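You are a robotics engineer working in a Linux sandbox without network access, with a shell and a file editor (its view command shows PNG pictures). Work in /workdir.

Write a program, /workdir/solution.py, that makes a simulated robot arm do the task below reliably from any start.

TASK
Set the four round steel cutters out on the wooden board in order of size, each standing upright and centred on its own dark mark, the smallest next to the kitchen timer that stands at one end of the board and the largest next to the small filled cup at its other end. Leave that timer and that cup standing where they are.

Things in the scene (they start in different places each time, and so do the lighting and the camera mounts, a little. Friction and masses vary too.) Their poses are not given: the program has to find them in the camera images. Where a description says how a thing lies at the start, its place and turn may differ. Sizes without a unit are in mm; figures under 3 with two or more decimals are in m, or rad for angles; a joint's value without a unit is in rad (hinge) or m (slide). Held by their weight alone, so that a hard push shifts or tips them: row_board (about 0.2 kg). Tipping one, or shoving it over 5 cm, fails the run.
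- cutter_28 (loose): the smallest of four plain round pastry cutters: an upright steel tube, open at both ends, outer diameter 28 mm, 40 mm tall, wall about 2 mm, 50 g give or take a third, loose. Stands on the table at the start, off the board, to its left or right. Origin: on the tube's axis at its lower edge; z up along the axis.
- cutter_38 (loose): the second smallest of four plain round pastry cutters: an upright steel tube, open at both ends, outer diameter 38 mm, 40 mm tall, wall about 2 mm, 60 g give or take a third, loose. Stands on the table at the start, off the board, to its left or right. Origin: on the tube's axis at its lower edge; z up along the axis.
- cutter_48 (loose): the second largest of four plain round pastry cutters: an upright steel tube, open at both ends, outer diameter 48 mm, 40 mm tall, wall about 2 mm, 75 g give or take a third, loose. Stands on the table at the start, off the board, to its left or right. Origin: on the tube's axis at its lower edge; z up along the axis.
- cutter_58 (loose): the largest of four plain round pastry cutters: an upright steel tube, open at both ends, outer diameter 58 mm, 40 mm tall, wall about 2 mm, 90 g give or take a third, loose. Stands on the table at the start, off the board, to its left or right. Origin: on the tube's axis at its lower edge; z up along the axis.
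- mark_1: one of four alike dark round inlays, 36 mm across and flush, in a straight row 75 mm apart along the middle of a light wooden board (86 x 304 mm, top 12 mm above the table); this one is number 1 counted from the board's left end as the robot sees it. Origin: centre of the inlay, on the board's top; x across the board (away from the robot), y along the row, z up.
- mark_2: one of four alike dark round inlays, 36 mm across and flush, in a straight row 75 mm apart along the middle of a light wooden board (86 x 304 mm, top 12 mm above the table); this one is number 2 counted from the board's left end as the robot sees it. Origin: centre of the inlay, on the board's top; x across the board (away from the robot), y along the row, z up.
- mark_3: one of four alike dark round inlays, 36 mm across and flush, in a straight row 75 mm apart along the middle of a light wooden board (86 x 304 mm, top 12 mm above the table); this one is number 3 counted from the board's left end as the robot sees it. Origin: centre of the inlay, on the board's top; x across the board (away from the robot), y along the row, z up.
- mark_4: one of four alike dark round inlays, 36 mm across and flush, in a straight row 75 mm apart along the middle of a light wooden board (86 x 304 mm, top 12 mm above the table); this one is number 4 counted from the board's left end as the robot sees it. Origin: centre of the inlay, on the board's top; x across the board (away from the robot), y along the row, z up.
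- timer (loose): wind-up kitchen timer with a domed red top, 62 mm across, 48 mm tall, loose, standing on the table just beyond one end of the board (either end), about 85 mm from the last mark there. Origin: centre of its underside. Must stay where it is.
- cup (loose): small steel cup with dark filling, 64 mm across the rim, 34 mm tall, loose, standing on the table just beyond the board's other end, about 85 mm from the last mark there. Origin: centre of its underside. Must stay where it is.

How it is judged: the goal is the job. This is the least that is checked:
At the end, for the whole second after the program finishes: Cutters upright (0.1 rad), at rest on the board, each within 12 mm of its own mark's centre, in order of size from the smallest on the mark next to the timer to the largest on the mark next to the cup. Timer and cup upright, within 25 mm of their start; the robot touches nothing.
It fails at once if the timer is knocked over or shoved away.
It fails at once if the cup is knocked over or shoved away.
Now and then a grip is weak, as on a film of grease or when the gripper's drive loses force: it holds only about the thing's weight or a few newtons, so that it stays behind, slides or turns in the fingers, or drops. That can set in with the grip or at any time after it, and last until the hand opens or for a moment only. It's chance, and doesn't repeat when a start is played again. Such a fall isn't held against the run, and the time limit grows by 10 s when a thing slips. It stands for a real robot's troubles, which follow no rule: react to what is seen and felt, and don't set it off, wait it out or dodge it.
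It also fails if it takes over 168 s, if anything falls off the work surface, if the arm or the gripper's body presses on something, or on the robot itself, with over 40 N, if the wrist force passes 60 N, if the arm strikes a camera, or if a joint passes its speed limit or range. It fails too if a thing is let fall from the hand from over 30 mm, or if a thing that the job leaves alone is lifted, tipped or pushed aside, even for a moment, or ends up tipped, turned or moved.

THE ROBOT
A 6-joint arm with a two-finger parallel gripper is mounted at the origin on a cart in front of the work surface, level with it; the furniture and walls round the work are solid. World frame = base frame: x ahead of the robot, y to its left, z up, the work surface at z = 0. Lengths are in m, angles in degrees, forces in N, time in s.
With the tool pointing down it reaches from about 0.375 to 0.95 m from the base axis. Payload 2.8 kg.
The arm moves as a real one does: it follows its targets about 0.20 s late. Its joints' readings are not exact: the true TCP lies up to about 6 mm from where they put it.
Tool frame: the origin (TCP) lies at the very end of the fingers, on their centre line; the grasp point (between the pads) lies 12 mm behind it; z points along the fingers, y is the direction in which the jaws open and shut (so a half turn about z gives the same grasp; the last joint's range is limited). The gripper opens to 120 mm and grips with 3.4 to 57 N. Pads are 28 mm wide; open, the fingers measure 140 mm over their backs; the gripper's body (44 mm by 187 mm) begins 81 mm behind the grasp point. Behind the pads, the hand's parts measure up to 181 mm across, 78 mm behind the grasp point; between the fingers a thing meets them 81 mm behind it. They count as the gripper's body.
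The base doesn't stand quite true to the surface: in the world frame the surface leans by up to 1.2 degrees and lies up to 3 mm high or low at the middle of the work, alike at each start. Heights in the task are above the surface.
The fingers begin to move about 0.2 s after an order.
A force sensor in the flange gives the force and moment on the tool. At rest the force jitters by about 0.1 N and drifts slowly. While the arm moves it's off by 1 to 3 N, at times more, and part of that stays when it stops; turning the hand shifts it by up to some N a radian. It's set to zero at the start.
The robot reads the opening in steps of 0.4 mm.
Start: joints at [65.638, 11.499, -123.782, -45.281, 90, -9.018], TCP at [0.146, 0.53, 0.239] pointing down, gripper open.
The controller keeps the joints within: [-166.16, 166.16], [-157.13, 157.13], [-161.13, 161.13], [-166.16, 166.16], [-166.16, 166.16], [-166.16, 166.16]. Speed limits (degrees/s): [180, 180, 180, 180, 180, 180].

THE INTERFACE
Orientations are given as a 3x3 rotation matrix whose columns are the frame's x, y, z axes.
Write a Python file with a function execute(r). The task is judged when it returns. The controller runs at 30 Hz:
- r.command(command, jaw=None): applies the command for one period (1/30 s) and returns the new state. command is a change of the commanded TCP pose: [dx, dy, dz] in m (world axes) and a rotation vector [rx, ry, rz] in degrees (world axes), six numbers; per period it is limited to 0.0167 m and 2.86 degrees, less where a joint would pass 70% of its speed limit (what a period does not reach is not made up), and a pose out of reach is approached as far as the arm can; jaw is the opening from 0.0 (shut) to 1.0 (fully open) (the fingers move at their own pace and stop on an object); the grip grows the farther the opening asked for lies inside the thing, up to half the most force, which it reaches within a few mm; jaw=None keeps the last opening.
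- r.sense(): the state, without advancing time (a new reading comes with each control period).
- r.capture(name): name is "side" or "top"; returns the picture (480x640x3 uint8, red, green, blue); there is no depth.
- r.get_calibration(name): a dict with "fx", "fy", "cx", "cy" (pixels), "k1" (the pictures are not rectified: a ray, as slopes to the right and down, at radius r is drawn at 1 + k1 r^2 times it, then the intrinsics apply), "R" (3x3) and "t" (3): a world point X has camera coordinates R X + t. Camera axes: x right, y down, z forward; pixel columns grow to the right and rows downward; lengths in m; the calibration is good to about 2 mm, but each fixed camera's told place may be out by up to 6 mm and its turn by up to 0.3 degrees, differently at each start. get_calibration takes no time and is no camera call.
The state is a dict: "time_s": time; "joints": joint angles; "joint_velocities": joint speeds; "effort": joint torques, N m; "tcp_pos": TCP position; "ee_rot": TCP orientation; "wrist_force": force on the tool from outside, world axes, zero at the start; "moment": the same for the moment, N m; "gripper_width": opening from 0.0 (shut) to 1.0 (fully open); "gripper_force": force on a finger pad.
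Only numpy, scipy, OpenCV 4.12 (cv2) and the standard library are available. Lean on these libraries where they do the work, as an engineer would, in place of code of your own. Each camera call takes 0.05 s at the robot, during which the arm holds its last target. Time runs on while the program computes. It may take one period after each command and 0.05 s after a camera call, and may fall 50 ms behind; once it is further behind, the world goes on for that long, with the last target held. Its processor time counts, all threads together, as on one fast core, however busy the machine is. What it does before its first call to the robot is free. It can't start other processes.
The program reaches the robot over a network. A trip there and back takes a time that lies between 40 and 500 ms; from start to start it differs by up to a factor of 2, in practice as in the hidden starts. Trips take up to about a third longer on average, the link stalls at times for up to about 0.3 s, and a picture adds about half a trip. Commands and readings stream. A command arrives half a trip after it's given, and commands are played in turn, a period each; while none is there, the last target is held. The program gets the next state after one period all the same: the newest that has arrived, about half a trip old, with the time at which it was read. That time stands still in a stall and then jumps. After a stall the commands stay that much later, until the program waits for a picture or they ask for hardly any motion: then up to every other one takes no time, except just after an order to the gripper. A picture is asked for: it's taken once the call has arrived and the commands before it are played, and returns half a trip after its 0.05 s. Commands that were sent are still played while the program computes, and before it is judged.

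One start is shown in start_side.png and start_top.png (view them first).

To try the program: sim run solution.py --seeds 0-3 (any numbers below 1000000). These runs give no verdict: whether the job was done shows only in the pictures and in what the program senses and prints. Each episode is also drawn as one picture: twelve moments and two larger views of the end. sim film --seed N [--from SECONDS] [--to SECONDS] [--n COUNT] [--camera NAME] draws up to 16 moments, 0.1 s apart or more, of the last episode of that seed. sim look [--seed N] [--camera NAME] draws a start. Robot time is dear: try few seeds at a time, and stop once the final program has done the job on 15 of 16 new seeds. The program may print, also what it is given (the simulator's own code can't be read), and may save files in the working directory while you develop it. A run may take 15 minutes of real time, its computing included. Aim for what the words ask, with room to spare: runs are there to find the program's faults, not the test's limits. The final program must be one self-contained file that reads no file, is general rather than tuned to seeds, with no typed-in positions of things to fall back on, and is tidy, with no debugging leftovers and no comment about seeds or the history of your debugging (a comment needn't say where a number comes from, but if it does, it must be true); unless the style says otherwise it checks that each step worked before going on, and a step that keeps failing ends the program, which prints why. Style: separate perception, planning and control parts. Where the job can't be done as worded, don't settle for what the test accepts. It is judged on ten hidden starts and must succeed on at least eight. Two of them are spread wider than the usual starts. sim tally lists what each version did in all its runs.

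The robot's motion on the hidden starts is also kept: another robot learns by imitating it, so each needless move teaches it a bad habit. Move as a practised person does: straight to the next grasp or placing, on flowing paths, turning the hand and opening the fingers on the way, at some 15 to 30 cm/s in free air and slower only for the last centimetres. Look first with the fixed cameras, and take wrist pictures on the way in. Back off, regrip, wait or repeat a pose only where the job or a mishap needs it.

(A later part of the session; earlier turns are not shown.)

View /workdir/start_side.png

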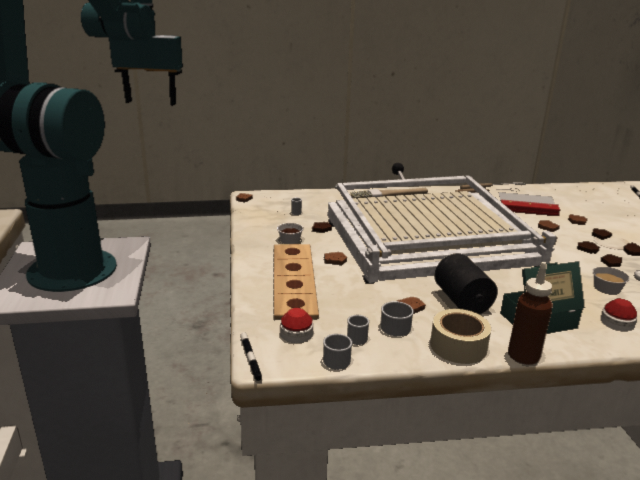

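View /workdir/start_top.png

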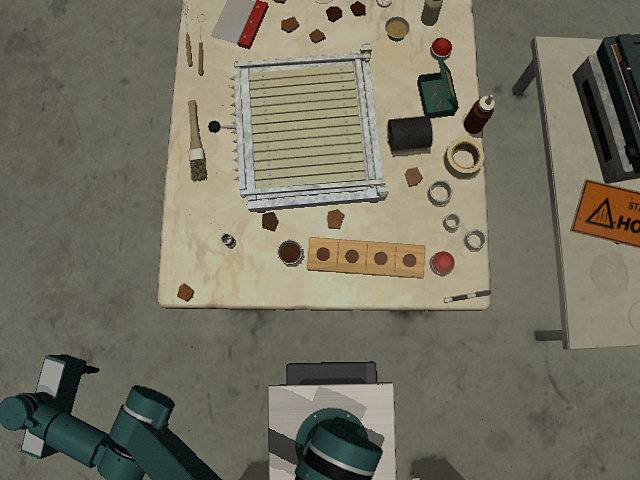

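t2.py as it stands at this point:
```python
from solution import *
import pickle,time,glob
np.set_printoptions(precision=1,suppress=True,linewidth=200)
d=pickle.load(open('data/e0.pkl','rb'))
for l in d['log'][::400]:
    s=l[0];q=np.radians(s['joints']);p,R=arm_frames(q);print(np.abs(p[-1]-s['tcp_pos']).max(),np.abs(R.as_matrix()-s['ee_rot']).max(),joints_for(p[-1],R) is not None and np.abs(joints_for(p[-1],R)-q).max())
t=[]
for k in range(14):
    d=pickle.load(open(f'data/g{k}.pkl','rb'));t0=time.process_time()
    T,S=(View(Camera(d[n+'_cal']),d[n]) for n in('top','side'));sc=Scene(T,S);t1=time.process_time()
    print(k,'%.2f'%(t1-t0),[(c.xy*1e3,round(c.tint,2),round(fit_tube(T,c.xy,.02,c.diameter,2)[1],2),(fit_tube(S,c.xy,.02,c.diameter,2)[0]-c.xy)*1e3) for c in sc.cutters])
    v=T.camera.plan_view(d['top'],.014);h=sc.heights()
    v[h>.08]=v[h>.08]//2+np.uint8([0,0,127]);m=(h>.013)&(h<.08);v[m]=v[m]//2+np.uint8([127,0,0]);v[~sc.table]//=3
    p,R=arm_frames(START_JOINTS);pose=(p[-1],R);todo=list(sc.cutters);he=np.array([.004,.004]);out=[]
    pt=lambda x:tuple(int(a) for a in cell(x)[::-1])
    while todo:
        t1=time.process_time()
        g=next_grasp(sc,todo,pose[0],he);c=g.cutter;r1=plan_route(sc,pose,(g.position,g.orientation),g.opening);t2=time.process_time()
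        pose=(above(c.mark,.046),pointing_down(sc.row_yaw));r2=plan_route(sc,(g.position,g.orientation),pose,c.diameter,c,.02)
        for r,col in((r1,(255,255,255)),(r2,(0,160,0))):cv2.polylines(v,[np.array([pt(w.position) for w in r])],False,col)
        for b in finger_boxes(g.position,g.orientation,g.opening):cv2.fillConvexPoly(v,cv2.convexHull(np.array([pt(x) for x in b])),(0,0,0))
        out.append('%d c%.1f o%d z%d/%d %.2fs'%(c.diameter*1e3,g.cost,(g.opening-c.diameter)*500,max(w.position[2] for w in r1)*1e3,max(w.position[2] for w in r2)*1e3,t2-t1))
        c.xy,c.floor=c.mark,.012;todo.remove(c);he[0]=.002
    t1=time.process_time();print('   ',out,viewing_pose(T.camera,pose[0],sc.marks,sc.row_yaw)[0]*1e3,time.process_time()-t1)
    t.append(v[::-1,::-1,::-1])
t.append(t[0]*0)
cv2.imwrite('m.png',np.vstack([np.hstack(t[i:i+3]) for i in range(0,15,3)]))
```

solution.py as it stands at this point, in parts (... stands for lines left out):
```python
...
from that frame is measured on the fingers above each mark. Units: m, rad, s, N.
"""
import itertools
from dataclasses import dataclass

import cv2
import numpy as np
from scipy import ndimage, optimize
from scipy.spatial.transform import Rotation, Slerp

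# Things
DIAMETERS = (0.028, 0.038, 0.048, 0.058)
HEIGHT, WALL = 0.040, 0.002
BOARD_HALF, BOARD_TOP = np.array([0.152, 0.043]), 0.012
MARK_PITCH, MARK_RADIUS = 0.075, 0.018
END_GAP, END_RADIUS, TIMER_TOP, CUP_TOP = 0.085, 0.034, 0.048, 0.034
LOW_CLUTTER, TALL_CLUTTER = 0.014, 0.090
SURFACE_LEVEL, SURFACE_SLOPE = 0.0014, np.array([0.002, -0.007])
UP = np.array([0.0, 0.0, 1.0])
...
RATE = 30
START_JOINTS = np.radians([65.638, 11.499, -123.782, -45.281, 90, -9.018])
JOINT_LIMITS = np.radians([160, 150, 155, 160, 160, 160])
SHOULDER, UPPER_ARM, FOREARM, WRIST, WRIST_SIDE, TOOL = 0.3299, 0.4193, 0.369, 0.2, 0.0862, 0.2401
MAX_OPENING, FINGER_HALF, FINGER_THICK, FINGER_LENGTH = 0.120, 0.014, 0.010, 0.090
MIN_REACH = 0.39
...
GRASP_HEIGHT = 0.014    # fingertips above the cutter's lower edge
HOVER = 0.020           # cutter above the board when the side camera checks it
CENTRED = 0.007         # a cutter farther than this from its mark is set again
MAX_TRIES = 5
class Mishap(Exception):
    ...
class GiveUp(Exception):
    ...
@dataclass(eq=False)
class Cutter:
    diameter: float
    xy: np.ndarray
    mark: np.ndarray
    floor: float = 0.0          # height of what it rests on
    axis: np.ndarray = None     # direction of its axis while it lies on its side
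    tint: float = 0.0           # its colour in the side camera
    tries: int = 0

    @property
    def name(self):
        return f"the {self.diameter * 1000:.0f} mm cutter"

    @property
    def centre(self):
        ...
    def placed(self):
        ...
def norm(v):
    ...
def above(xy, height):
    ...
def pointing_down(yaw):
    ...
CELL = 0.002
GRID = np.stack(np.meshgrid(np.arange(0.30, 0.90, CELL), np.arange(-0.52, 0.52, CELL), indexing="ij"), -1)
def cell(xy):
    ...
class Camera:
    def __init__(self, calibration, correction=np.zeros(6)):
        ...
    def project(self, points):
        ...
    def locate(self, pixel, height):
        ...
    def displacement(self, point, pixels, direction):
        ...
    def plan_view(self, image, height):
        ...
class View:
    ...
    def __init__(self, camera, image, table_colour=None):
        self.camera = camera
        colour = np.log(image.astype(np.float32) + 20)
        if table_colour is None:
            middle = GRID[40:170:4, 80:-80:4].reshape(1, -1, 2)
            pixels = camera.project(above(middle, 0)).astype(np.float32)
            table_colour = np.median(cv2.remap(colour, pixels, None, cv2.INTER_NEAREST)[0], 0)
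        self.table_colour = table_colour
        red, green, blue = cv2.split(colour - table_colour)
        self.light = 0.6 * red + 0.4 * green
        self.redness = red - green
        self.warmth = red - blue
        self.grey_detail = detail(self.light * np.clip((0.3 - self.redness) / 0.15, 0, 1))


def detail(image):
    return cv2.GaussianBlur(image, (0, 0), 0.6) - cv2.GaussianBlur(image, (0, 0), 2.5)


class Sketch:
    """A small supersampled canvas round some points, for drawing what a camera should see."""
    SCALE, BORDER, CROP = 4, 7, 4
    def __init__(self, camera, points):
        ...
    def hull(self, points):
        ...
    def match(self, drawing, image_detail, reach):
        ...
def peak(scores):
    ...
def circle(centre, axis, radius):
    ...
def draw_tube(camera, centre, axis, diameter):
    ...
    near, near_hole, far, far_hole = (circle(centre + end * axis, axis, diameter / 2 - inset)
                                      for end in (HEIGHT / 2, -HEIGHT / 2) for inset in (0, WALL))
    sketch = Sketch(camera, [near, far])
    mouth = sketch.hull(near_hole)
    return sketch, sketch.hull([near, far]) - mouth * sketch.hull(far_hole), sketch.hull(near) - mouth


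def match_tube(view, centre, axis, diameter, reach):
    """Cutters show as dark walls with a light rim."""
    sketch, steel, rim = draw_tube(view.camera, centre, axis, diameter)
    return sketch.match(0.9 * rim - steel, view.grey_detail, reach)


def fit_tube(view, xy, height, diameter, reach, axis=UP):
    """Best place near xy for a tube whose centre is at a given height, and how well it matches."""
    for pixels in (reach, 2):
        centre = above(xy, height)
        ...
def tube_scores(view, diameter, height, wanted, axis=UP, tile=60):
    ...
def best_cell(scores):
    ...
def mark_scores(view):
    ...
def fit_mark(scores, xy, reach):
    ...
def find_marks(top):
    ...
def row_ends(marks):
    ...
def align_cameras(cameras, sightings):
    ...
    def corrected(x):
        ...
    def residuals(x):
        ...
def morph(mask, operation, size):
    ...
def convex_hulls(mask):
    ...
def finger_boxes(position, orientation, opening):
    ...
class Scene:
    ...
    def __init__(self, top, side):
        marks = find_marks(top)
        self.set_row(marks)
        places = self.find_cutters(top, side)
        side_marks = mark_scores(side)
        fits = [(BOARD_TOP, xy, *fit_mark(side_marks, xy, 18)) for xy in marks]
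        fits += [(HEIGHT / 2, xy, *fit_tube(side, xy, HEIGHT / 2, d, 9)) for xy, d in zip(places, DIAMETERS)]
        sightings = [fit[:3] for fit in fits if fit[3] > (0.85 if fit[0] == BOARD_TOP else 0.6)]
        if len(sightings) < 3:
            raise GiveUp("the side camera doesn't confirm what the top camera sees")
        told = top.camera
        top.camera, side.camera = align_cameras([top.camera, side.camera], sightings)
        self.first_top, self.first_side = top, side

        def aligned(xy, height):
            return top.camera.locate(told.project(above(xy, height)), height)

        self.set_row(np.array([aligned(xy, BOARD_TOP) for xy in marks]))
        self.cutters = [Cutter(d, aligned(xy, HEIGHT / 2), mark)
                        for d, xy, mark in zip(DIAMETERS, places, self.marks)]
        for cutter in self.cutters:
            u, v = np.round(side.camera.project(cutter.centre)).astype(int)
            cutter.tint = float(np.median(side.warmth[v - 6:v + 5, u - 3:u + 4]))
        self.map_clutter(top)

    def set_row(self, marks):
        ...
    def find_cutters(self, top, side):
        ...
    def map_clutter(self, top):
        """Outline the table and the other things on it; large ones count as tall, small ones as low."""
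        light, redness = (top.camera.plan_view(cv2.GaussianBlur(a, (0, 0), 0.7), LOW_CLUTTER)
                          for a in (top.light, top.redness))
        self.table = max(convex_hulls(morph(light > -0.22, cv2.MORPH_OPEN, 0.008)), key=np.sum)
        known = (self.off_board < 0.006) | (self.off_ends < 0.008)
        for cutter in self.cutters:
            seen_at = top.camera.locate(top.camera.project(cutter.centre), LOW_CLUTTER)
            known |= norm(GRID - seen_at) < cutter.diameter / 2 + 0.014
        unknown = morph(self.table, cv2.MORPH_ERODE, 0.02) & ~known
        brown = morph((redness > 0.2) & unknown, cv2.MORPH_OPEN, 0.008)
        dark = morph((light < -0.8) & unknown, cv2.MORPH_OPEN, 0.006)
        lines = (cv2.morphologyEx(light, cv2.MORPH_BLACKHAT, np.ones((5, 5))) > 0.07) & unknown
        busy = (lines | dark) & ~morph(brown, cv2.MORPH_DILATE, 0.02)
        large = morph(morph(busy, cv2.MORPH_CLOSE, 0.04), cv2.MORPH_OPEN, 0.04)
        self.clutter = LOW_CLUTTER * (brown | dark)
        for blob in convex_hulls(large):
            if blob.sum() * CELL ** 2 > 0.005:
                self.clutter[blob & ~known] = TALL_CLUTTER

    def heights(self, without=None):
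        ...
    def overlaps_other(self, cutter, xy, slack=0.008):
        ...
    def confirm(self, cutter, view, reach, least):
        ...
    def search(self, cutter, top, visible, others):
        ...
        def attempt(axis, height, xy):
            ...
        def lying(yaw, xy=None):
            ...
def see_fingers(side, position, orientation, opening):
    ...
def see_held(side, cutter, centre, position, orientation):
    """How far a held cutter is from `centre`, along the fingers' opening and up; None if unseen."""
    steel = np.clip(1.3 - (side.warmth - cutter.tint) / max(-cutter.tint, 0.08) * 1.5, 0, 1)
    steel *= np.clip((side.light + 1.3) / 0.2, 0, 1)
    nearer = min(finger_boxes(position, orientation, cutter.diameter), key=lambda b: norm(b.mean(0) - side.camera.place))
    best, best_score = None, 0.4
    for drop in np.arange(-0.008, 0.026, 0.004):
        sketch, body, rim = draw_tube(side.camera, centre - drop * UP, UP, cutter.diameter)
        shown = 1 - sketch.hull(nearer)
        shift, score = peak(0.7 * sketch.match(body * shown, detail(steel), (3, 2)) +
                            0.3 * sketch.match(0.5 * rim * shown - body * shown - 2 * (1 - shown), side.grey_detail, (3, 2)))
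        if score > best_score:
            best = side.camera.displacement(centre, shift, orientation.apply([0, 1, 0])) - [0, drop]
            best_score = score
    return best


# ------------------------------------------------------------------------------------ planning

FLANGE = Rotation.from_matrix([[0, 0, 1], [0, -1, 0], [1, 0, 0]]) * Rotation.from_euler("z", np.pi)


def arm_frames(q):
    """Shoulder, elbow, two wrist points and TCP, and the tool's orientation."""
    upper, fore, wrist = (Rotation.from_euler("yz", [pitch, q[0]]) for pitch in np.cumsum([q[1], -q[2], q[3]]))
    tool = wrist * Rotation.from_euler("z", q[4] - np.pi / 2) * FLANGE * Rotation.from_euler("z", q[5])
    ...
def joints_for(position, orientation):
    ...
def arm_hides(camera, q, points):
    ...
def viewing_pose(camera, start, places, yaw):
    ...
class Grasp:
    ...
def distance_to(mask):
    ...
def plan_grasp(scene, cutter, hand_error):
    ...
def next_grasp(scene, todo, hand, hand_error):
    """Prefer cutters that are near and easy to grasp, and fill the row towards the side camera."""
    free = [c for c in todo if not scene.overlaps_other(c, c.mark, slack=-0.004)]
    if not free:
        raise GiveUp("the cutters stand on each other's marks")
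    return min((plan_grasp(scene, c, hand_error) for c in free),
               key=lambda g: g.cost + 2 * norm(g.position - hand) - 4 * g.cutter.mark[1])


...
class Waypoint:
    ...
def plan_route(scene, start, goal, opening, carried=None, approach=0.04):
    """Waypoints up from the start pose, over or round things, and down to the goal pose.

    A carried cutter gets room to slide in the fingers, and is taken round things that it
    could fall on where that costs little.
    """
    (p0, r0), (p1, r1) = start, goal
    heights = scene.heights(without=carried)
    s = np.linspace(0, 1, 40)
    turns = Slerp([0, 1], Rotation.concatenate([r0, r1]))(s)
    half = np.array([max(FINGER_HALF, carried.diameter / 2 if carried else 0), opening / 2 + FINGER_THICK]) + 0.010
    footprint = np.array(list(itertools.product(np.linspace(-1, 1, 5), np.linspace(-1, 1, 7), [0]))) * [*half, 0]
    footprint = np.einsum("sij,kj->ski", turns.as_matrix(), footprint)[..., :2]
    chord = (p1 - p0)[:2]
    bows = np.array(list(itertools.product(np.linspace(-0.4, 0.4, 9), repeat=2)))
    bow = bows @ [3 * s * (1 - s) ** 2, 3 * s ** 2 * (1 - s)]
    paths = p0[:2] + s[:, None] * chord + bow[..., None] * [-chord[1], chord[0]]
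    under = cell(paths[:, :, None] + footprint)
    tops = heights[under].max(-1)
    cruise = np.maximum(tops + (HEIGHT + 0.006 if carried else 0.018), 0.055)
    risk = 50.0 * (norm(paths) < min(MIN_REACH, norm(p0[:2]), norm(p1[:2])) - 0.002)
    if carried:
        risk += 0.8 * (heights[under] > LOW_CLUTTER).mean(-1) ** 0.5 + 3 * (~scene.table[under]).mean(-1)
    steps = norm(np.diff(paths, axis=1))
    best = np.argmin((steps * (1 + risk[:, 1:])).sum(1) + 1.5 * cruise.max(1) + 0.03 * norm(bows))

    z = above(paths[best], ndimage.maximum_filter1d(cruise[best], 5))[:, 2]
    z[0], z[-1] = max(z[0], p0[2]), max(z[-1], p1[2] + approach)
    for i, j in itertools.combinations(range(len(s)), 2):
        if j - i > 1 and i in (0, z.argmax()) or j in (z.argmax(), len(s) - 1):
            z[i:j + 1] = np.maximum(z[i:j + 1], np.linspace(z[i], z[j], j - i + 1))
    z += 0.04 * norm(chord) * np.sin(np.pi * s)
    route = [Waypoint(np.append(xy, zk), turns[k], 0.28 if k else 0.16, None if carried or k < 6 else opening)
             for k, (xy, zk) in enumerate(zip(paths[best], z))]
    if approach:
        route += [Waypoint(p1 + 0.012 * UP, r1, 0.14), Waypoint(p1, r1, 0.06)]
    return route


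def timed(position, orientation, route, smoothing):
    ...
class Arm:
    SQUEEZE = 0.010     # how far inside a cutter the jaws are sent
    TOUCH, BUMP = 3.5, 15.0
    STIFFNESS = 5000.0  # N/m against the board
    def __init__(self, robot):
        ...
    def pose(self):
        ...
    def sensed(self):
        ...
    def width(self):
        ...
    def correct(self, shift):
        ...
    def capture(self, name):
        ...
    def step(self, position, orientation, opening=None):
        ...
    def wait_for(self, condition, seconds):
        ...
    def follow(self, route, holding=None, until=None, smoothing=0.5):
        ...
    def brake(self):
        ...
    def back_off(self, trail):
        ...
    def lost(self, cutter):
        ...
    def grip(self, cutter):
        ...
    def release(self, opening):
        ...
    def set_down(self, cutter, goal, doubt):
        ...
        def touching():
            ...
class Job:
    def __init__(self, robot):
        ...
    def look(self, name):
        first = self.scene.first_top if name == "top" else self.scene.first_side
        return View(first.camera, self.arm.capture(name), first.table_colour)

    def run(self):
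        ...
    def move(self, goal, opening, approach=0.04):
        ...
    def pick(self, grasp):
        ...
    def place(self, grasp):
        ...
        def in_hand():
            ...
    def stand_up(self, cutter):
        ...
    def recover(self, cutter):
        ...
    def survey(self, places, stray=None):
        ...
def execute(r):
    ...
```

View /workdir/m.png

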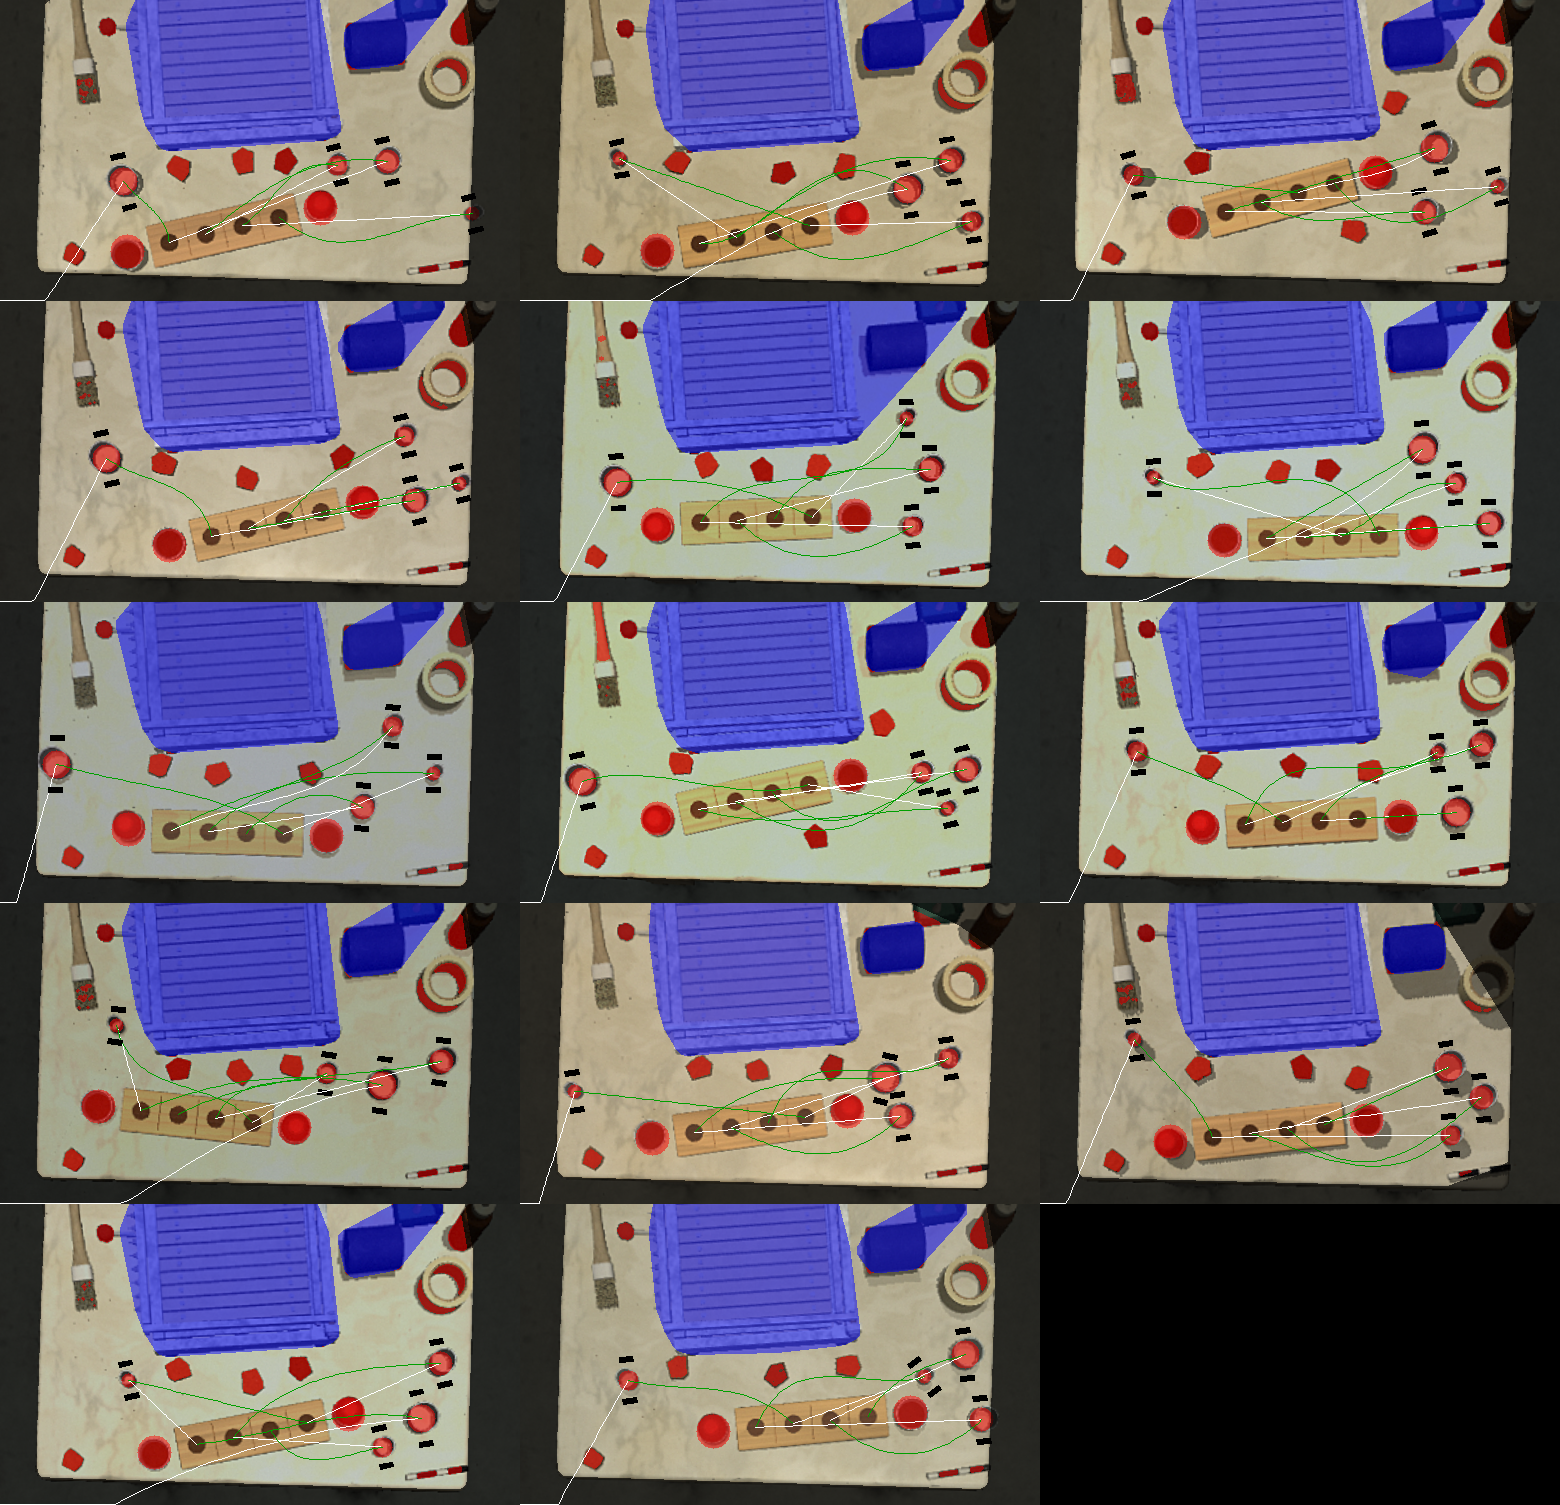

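```bash
cd /workdir; cat > ed.py <<'E'
import re
s=open('solution.py').read()
def rep(a,b):
    global s
    assert s.count(a)==1,(s.count(a),a);s=s.replace(a,b)
E
cat > e1.py <<'E'
exec(open('ed.py').read())
rep('FLANGE = Rotation.from_matrix([[0, 0, 1], [0, -1, 0], [1, 0, 0]]) * Rotation.from_euler("z", np.pi)','FLANGE = Rotation.from_matrix([[0, 0, 1], [0, -1, 0], [1, 0, 0]])')
rep('from scipy import ndimage, optimize\n','from scipy import ndimage, optimize\nfrom scipy.spatial import ConvexHull\n')
rep('''    for i, j in itertools.combinations(range(len(s)), 2):
        if j - i > 1 and i in (0, z.argmax()) or j in (z.argmax(), len(s) - 1):
            z[i:j + 1] = np.maximum(z[i:j + 1], np.linspace(z[i], z[j], j - i + 1))
    z += 0.04 * norm(chord) * np.sin(np.pi * s)
''','''    crest = np.sort(ConvexHull(np.c_[np.r_[s, 0, 1], np.r_[z, -1, -1]]).vertices)[:-2]
    z = np.interp(s, s[crest], z[crest]) + 0.03 * norm(chord) * np.sin(np.pi * s)
''')
rep('''    return min((plan_grasp(scene, c, hand_error) for c in free),
               key=lambda g: g.cost + 2 * norm(g.position - hand) - 4 * g.cutter.mark[1])
''','''
    def cost(grasp):
        extra_travel = norm(grasp.position - hand) - norm(grasp.cutter.xy - scene.marks.mean(0))
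        return grasp.cost + 5 * extra_travel - 4 * grasp.cutter.mark[1]

    return min((plan_grasp(scene, c, hand_error) for c in free), key=cost)
''')
rep('Prefer cutters that are near and easy to grasp,','Prefer cutters that are on the way and easy to grasp,')
rep('''        for blob in convex_hulls(large):
            if blob.sum() * CELL ** 2 > 0.005:
                self.clutter[blob & ~known] = TALL_CLUTTER
''','''        self.clutter[morph(ndimage.binary_fill_holes(large), cv2.MORPH_DILATE, 0.008) & ~known] = TALL_CLUTTER
''')
rep('''large = morph(morph(busy, cv2.MORPH_CLOSE, 0.04), cv2.MORPH_OPEN, 0.04)''','''large = morph(morph(busy, cv2.MORPH_CLOSE, 0.044), cv2.MORPH_OPEN, 0.056)''')
rep('''        self.grey_detail = detail(self.light * np.clip((0.3 - self.redness) / 0.15, 0, 1))
''','''        self.grey_detail = detail(self.light * np.clip((0.3 - self.redness) / 0.15, 0, 1))
        self.steel_detail = None

    def learn_steel(self, tint):
        """Tell steel from shadows by its cooler colour, and from the fingers by its brightness."""
        self.tint = tint
        cool = np.clip(1.5 * self.warmth / min(tint, -0.08) - 0.25, 0, 1)
        self.steel_detail = detail(cool * np.clip((self.light + 1.3) / 0.2, 0, 1))
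''')
rep('''def match_tube(view, centre, axis, diameter, reach):
    """Cutters show as dark walls with a light rim."""
    sketch, steel, rim = draw_tube(view.camera, centre, axis, diameter)
    return sketch.match(0.9 * rim - steel, view.grey_detail, reach)
''','''def match_tube(view, centre, axis, diameter, reach, finger=None):
    """Cutters show as dark walls with a light rim; a black finger may hide a part."""
    sketch, steel, rim = draw_tube(view.camera, centre, axis, diameter)
    hidden = 0 if finger is None else sketch.hull(finger)
    scores = sketch.match((0.9 * rim - steel) * (1 - hidden) - 2 * hidden, view.grey_detail, reach)
    if view.steel_detail is None:
        return scores
    return 0.35 * scores + 0.65 * sketch.match(steel * (1 - hidden), view.steel_detail, reach)
''')
rep('''    steel = np.clip(1.3 - (side.warmth - cutter.tint) / max(-cutter.tint, 0.08) * 1.5, 0, 1)
    steel *= np.clip((side.light + 1.3) / 0.2, 0, 1)
''','')
rep('''        sketch, body, rim = draw_tube(side.camera, centre - drop * UP, UP, cutter.diameter)
        shown = 1 - sketch.hull(nearer)
        shift, score = peak(0.7 * sketch.match(body * shown, detail(steel), (3, 2)) +
                            0.3 * sketch.match(0.5 * rim * shown - body * shown - 2 * (1 - shown), side.grey_detail, (3, 2)))
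''','''        shift, score = peak(match_tube(side, centre - drop * UP, UP, cutter.diameter, (3, 2), nearer))
''')
rep('''        for cutter in self.cutters:
            u, v = np.round(side.camera.project(cutter.centre)).astype(int)
            cutter.tint = float(np.median(side.warmth[v - 6:v + 5, u - 3:u + 4]))
''','')
rep('''        side_marks = mark_scores(side)
''','''        pixels = [side.camera.project(above(fit_tube(side, xy, HEIGHT / 2, d, 9)[0], HEIGHT / 2))
                  for xy, d in zip(places, DIAMETERS)]
        side.learn_steel(float(np.median([cv2.getRectSubPix(side.warmth, (7, 11), tuple(p)) for p in pixels])))
        side_marks = mark_scores(side)
''')
rep("    tint: float = 0.0           # its colour in the side camera\n","")
rep('''        return View(first.camera, self.arm.capture(name), first.table_colour)
''','''        view = View(first.camera, self.arm.capture(name), first.table_colour)
        if name == "side":
            view.learn_steel(first.tint)
        return view
''')
open('solution.py','w').write(s)
E
python3 e1.py; sed -i 's/round(c.tint,2),//; s/(fit_tube(S,c.xy,.02,c.diameter,2)\[0\]-c.xy)\*1e3/(fit_tube(S,c.xy,.02,c.diameter,2)[0]-c.xy)*1e3,round(fit_tube(S,c.xy,.02,c.diameter,2)[1],2)/; s/(c.xy\*1e3,/(/' t2.py;  OMP_NUM_THREADS=1 python3 t2.py | sed 's/array//g'
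cat > t3.py <<'E'
from solution import *
import pickle
d=pickle.load(open('data/e0.pkl','rb'));p=d['pics']
T,S=View(Camera(d['cal']['top']),p[0][2]),View(Camera(d['cal']['side']),p[0][1]);sc=Scene(T,S)
for x in p[1:-1]:
    v=View(S.camera,x[1],S.table_colour);v.learn_steel(S.tint);s=x[3];R=Rotation.from_matrix(s['ee_rot']);c=sc.cutters[int(x[0][-1])]
    f=see_fingers(v,s['tcp_pos'],R,s['gripper_width']*.12);o=''
    if x[0][:4]=='clos':g=s['tcp_pos']
    if x[0][:4]=='over':
        pos=s['tcp_pos']+f*R.apply([0,1,0]);h=R.apply(R.inv().apply(c.centre-g)*[1,0,1]);o=see_held(v,c,pos+h,pos,R)*1e3
    print(x[0],f,o)
v=View(T.camera,p[-1][2],T.table_colour)
for c in sc.cutters:
    xy,s=fit_tube(v,c.mark,.032,c.diameter,5);print((xy-c.mark)*1e3,s)
E
python3 t3.py
```

View /workdir/m.png

```text
3.870917311821209e-05 4.594848806993568e-16 4.440892098500626e-16
3.385520801343911e-05 1.1102230246251565e-16 4.440892098500626e-16
3.292184434864308e-05 1.1102230246251565e-16 8.881784197001252e-16
2.825748227003322e-05 4.440892098500626e-16 2.220446049250313e-16
3.2297147777894664e-05 4.665321948205126e-16 6.661338147750939e-16
0 0.79 [(0.79, ([0.6, 0.4]), 0.89), (0.82, ([-0.1, -0.3]), 0.65), (0.86, ([-0.3, -1.3]), 0.78), (0.71, ([-0.4, -1.7]), 0.9)]
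    ['58 c0.0 o18 z238/67 0.04s', '48 c0.0 o13 z84/108 0.03s', '28 c0.0 o14 z86/106 0.03s', '38 c0.4 o12 z76/72 0.02s'] [ 387.7 -133.5  120. ] 0.023798378999999814
1 0.83 [(0.87, ([ 0.5, -0.6]), 0.88), (0.81, ([0.2, 0.3]), 0.9), (0.8, ([-0. , -0.6]), 0.9), (0.81, ([ 0.2, -0.2]), 0.89)]
    ['28 c0.0 o18 z238/76 0.04s', '58 c0.0 o14 z77/105 0.03s', '48 c0.0 o13 z88/78 0.03s', '38 c0.0 o14 z86/107 0.02s'] [ 371.6 -173.3  120. ] 0.0218887849999998
2 0.75 [(0.7, ([ 0.2, -0. ]), 0.85), (0.84, ([-0.1, -0.4]), 0.8), (0.65, ([ 0.3, -0. ]), 0.8), (0.73, ([-0. , -0.6]), 0.81)]
    ['38 c0.0 o18 z238/73 0.04s', '58 c0.0 o14 z80/114 0.03s', '48 c0.0 o13 z84/109 0.03s', '28 c0.0 o14 z85/74 0.02s'] [ 444.4 -153.   120. ] 0.019589877000000033
3 0.80 [(0.93, ([0. , 0.3]), 0.9), (0.95, ([ 0.1, -0.2]), 0.89), (0.95, ([-0.1,  0.4]), 0.83), (0.96, ([ 0.2, -0.6]), 0.82)]
    ['58 c0.0 o18 z238/71 0.04s', '48 c0.0 o13 z83/107 0.03s', '38 c0.0 o14 z82/74 0.03s', '28 c0.0 o14 z82/106 0.02s'] [ 426.  -198.6  120. ] 0.024668841999999636
4 0.78 [(0.9, ([ 0.6, -0.6]), 0.71), (0.87, ([0.4, 0.4]), 0.71), (0.91, ([0.2, 0.2]), 0.73), (0.93, ([0.3, 0.6]), 0.72)]
    ['58 c0.0 o18 z238/75 0.04s', '28 c0.0 o14 z79/78 0.03s', '38 c0.0 o14 z85/92 0.02s', '48 c0.0 o13 z85/109 0.02s'] [ 387.7 -133.5  120. ] 0.020555496000000062
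5 0.84 [(0.94, ([-0.4,  0.1]), 0.86), (0.95, ([ 0.2, -0.3]), 0.83), (0.92, ([0.4, 0.2]), 0.84), (0.93, ([ 0.3, -1. ]), 0.81)]
    ['28 c0.0 o18 z238/79 0.04s', '58 c0.0 o14 z79/75 0.03s', '48 c0.0 o13 z86/108 0.02s', '38 c0.0 o14 z83/72 0.02s'] [ 351.4 -211.2  120. ] 0.024621888000000425
6 0.86 [(0.91, ([-0.2,  0.1]), 0.92), (0.92, ([ 0.1, -0.1]), 0.88), (0.9, ([0.2, 0.4]), 0.85), (0.86, ([ 0.5, -0.4]), 0.88)]
    ['58 c0.0 o18 z238/77 0.04s', '28 c0.0 o14 z79/80 0.03s', '38 c0.0 o14 z87/77 0.03s', '48 c0.0 o13 z82/108 0.02s'] [ 387.7 -133.5  120. ] 0.023128747999999533
7 0.84 [(0.94, ([-0.1,  0.2]), 0.88), (0.95, ([0.2, 0.3]), 0.8), (0.93, ([ 0.3, -0.3]), 0.78), (0.91, ([ 0.1, -0.9]), 0.85)]
    ['58 c0.0 o18 z238/108 0.04s', '28 c0.0 o14 z79/78 0.03s', '38 c0.0 o14 z86/75 0.03s', '48 c0.0 o13 z87/109 0.02s'] [ 444.4 -153.   120. ] 0.019611923999999448
8 0.79 [(0.88, ([-0.1, -0.6]), 0.83), (0.86, ([-0.1,  1.1]), 0.77), (0.86, ([-0.2, -0.3]), 0.84), (0.88, ([0.8, 0.3]), 0.81)]
    ['38 c0.0 o18 z238/73 0.05s', '28 c0.0 o14 z79/77 0.04s', '48 c0.0 o13 z85/75 0.03s', '58 c0.0 o14 z78/89 0.02s'] [ 402.9 -242.1  120. ] 0.033497700999999935
9 0.77 [(0.94, ([3.5, 6.5]), 0.21), (0.94, ([-0.1, -1.6]), 0.57), (0.95, ([ 0. , -0.2]), 0.86), (0.95, ([-0.1,  0.3]), 0.75)]
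    ['58 c0.0 o18 z238/102 0.04s', '28 c0.0 o14 z76/73 0.03s', '48 c0.0 o13 z81/105 0.02s', '38 c0.0 o12 z112/72 0.02s'] [399.5 -92.2 120. ] 0.026232547000001105
10 0.79 [(0.95, ([-0.2, -1. ]), 0.93), (0.88, ([ 0. , -0.5]), 0.94), (0.83, ([0.1, 0.5]), 0.82), (0.85, ([ 0. , -0.5]), 0.8)]
    ['28 c0.0 o18 z238/76 0.04s', '58 c0.4 o14 z77/108 0.03s', '48 c0.0 o13 z85/106 0.03s', '38 c0.0 o14 z86/75 0.02s'] [ 387.7 -133.5  120. ] 0.02334676700000138
11 0.84 [(0.89, ([-0.1, -0.4]), 0.63), (0.76, ([0.5, 0.2]), 0.87), (0.74, ([ 0.3, -0.1]), 0.75), (0.82, ([ 0.1, -0.4]), 0.79)]
    ['28 c0.0 o18 z238/69 0.04s', '38 c0.0 o14 z82/75 0.03s', '48 c0.0 o13 z82/76 0.02s', '58 c0.0 o14 z79/91 0.02s'] [ 387.7 -133.5  120. ] 0.026290238999999715
12 0.84 [(0.94, ([-0. , -0.7]), 0.89), (0.9, ([0.2, 0.3]), 0.85), (0.93, ([ 0.5, -0.4]), 0.86), (0.91, ([0.5, 0.1]), 0.84)]
    ['28 c0.0 o18 z238/75 0.04s', '58 c0.0 o14 z78/114 0.03s', '48 c0.0 o13 z88/77 0.02s', '38 c0.0 o14 z81/71 0.02s'] [ 371.6 -173.3  120. ] 0.023191151999998993
13 0.77 [(0.91, ([ 0. , -0.4]), 0.92), (0.94, ([-0.4, -2. ]), 0.86), (0.84, ([-0.1, -0.3]), 0.89), (0.9, ([ 0. , -0.5]), 0.91)]
    ['38 c0.0 o18 z238/74 0.04s', '48 c0.0 o13 z80/75 0.03s', '58 c0.0 o14 z79/97 0.02s', '28 c1.1 o7 z78/76 0.02s'] [449.5 137.4 120. ] 0.022682831000000903
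hover3 0.003938425209269198 
open3 0.004075097430020792 
closed3 0.0040495183000212945 
over3 0.006882771295182483 [-1.45904916 -1.62777641]
down3 0.006701196479878113 
released3 0.0067838837918452145 
hover1 0.006244698285039801 
open1 0.006816658174958084 
closed1 0.006600085043527758 
over1 0.005651299122181354 [-2.44428907  1.74624502]
down1 0.006290043043957945 
released1 0.005735198988985944 
hover0 0.006283257856428517 
open0 0.006260569026312568 
closed0 0.006359136999478983 
over0 0.005310042483164897 [-2.22651543  4.37107037]
down0 0.005097598894714589 
released0 0.005390641362452304 
hover2 0.006872928761292762 
open2 None 
closed2 None 
over2 0.004191735617279586 [-1.89221788  1.33825348]
down2 0.005768785314644317 
released2 0.005957157446133411 
[9.98814885 6.46561535] 0.9287995100021362
[10.13447884  4.15358407] 0.8910635709762573
[10.57515391  2.62343842] 0.8998878598213196
[11.19017148 -2.36434177] 0.9247936606407166
```

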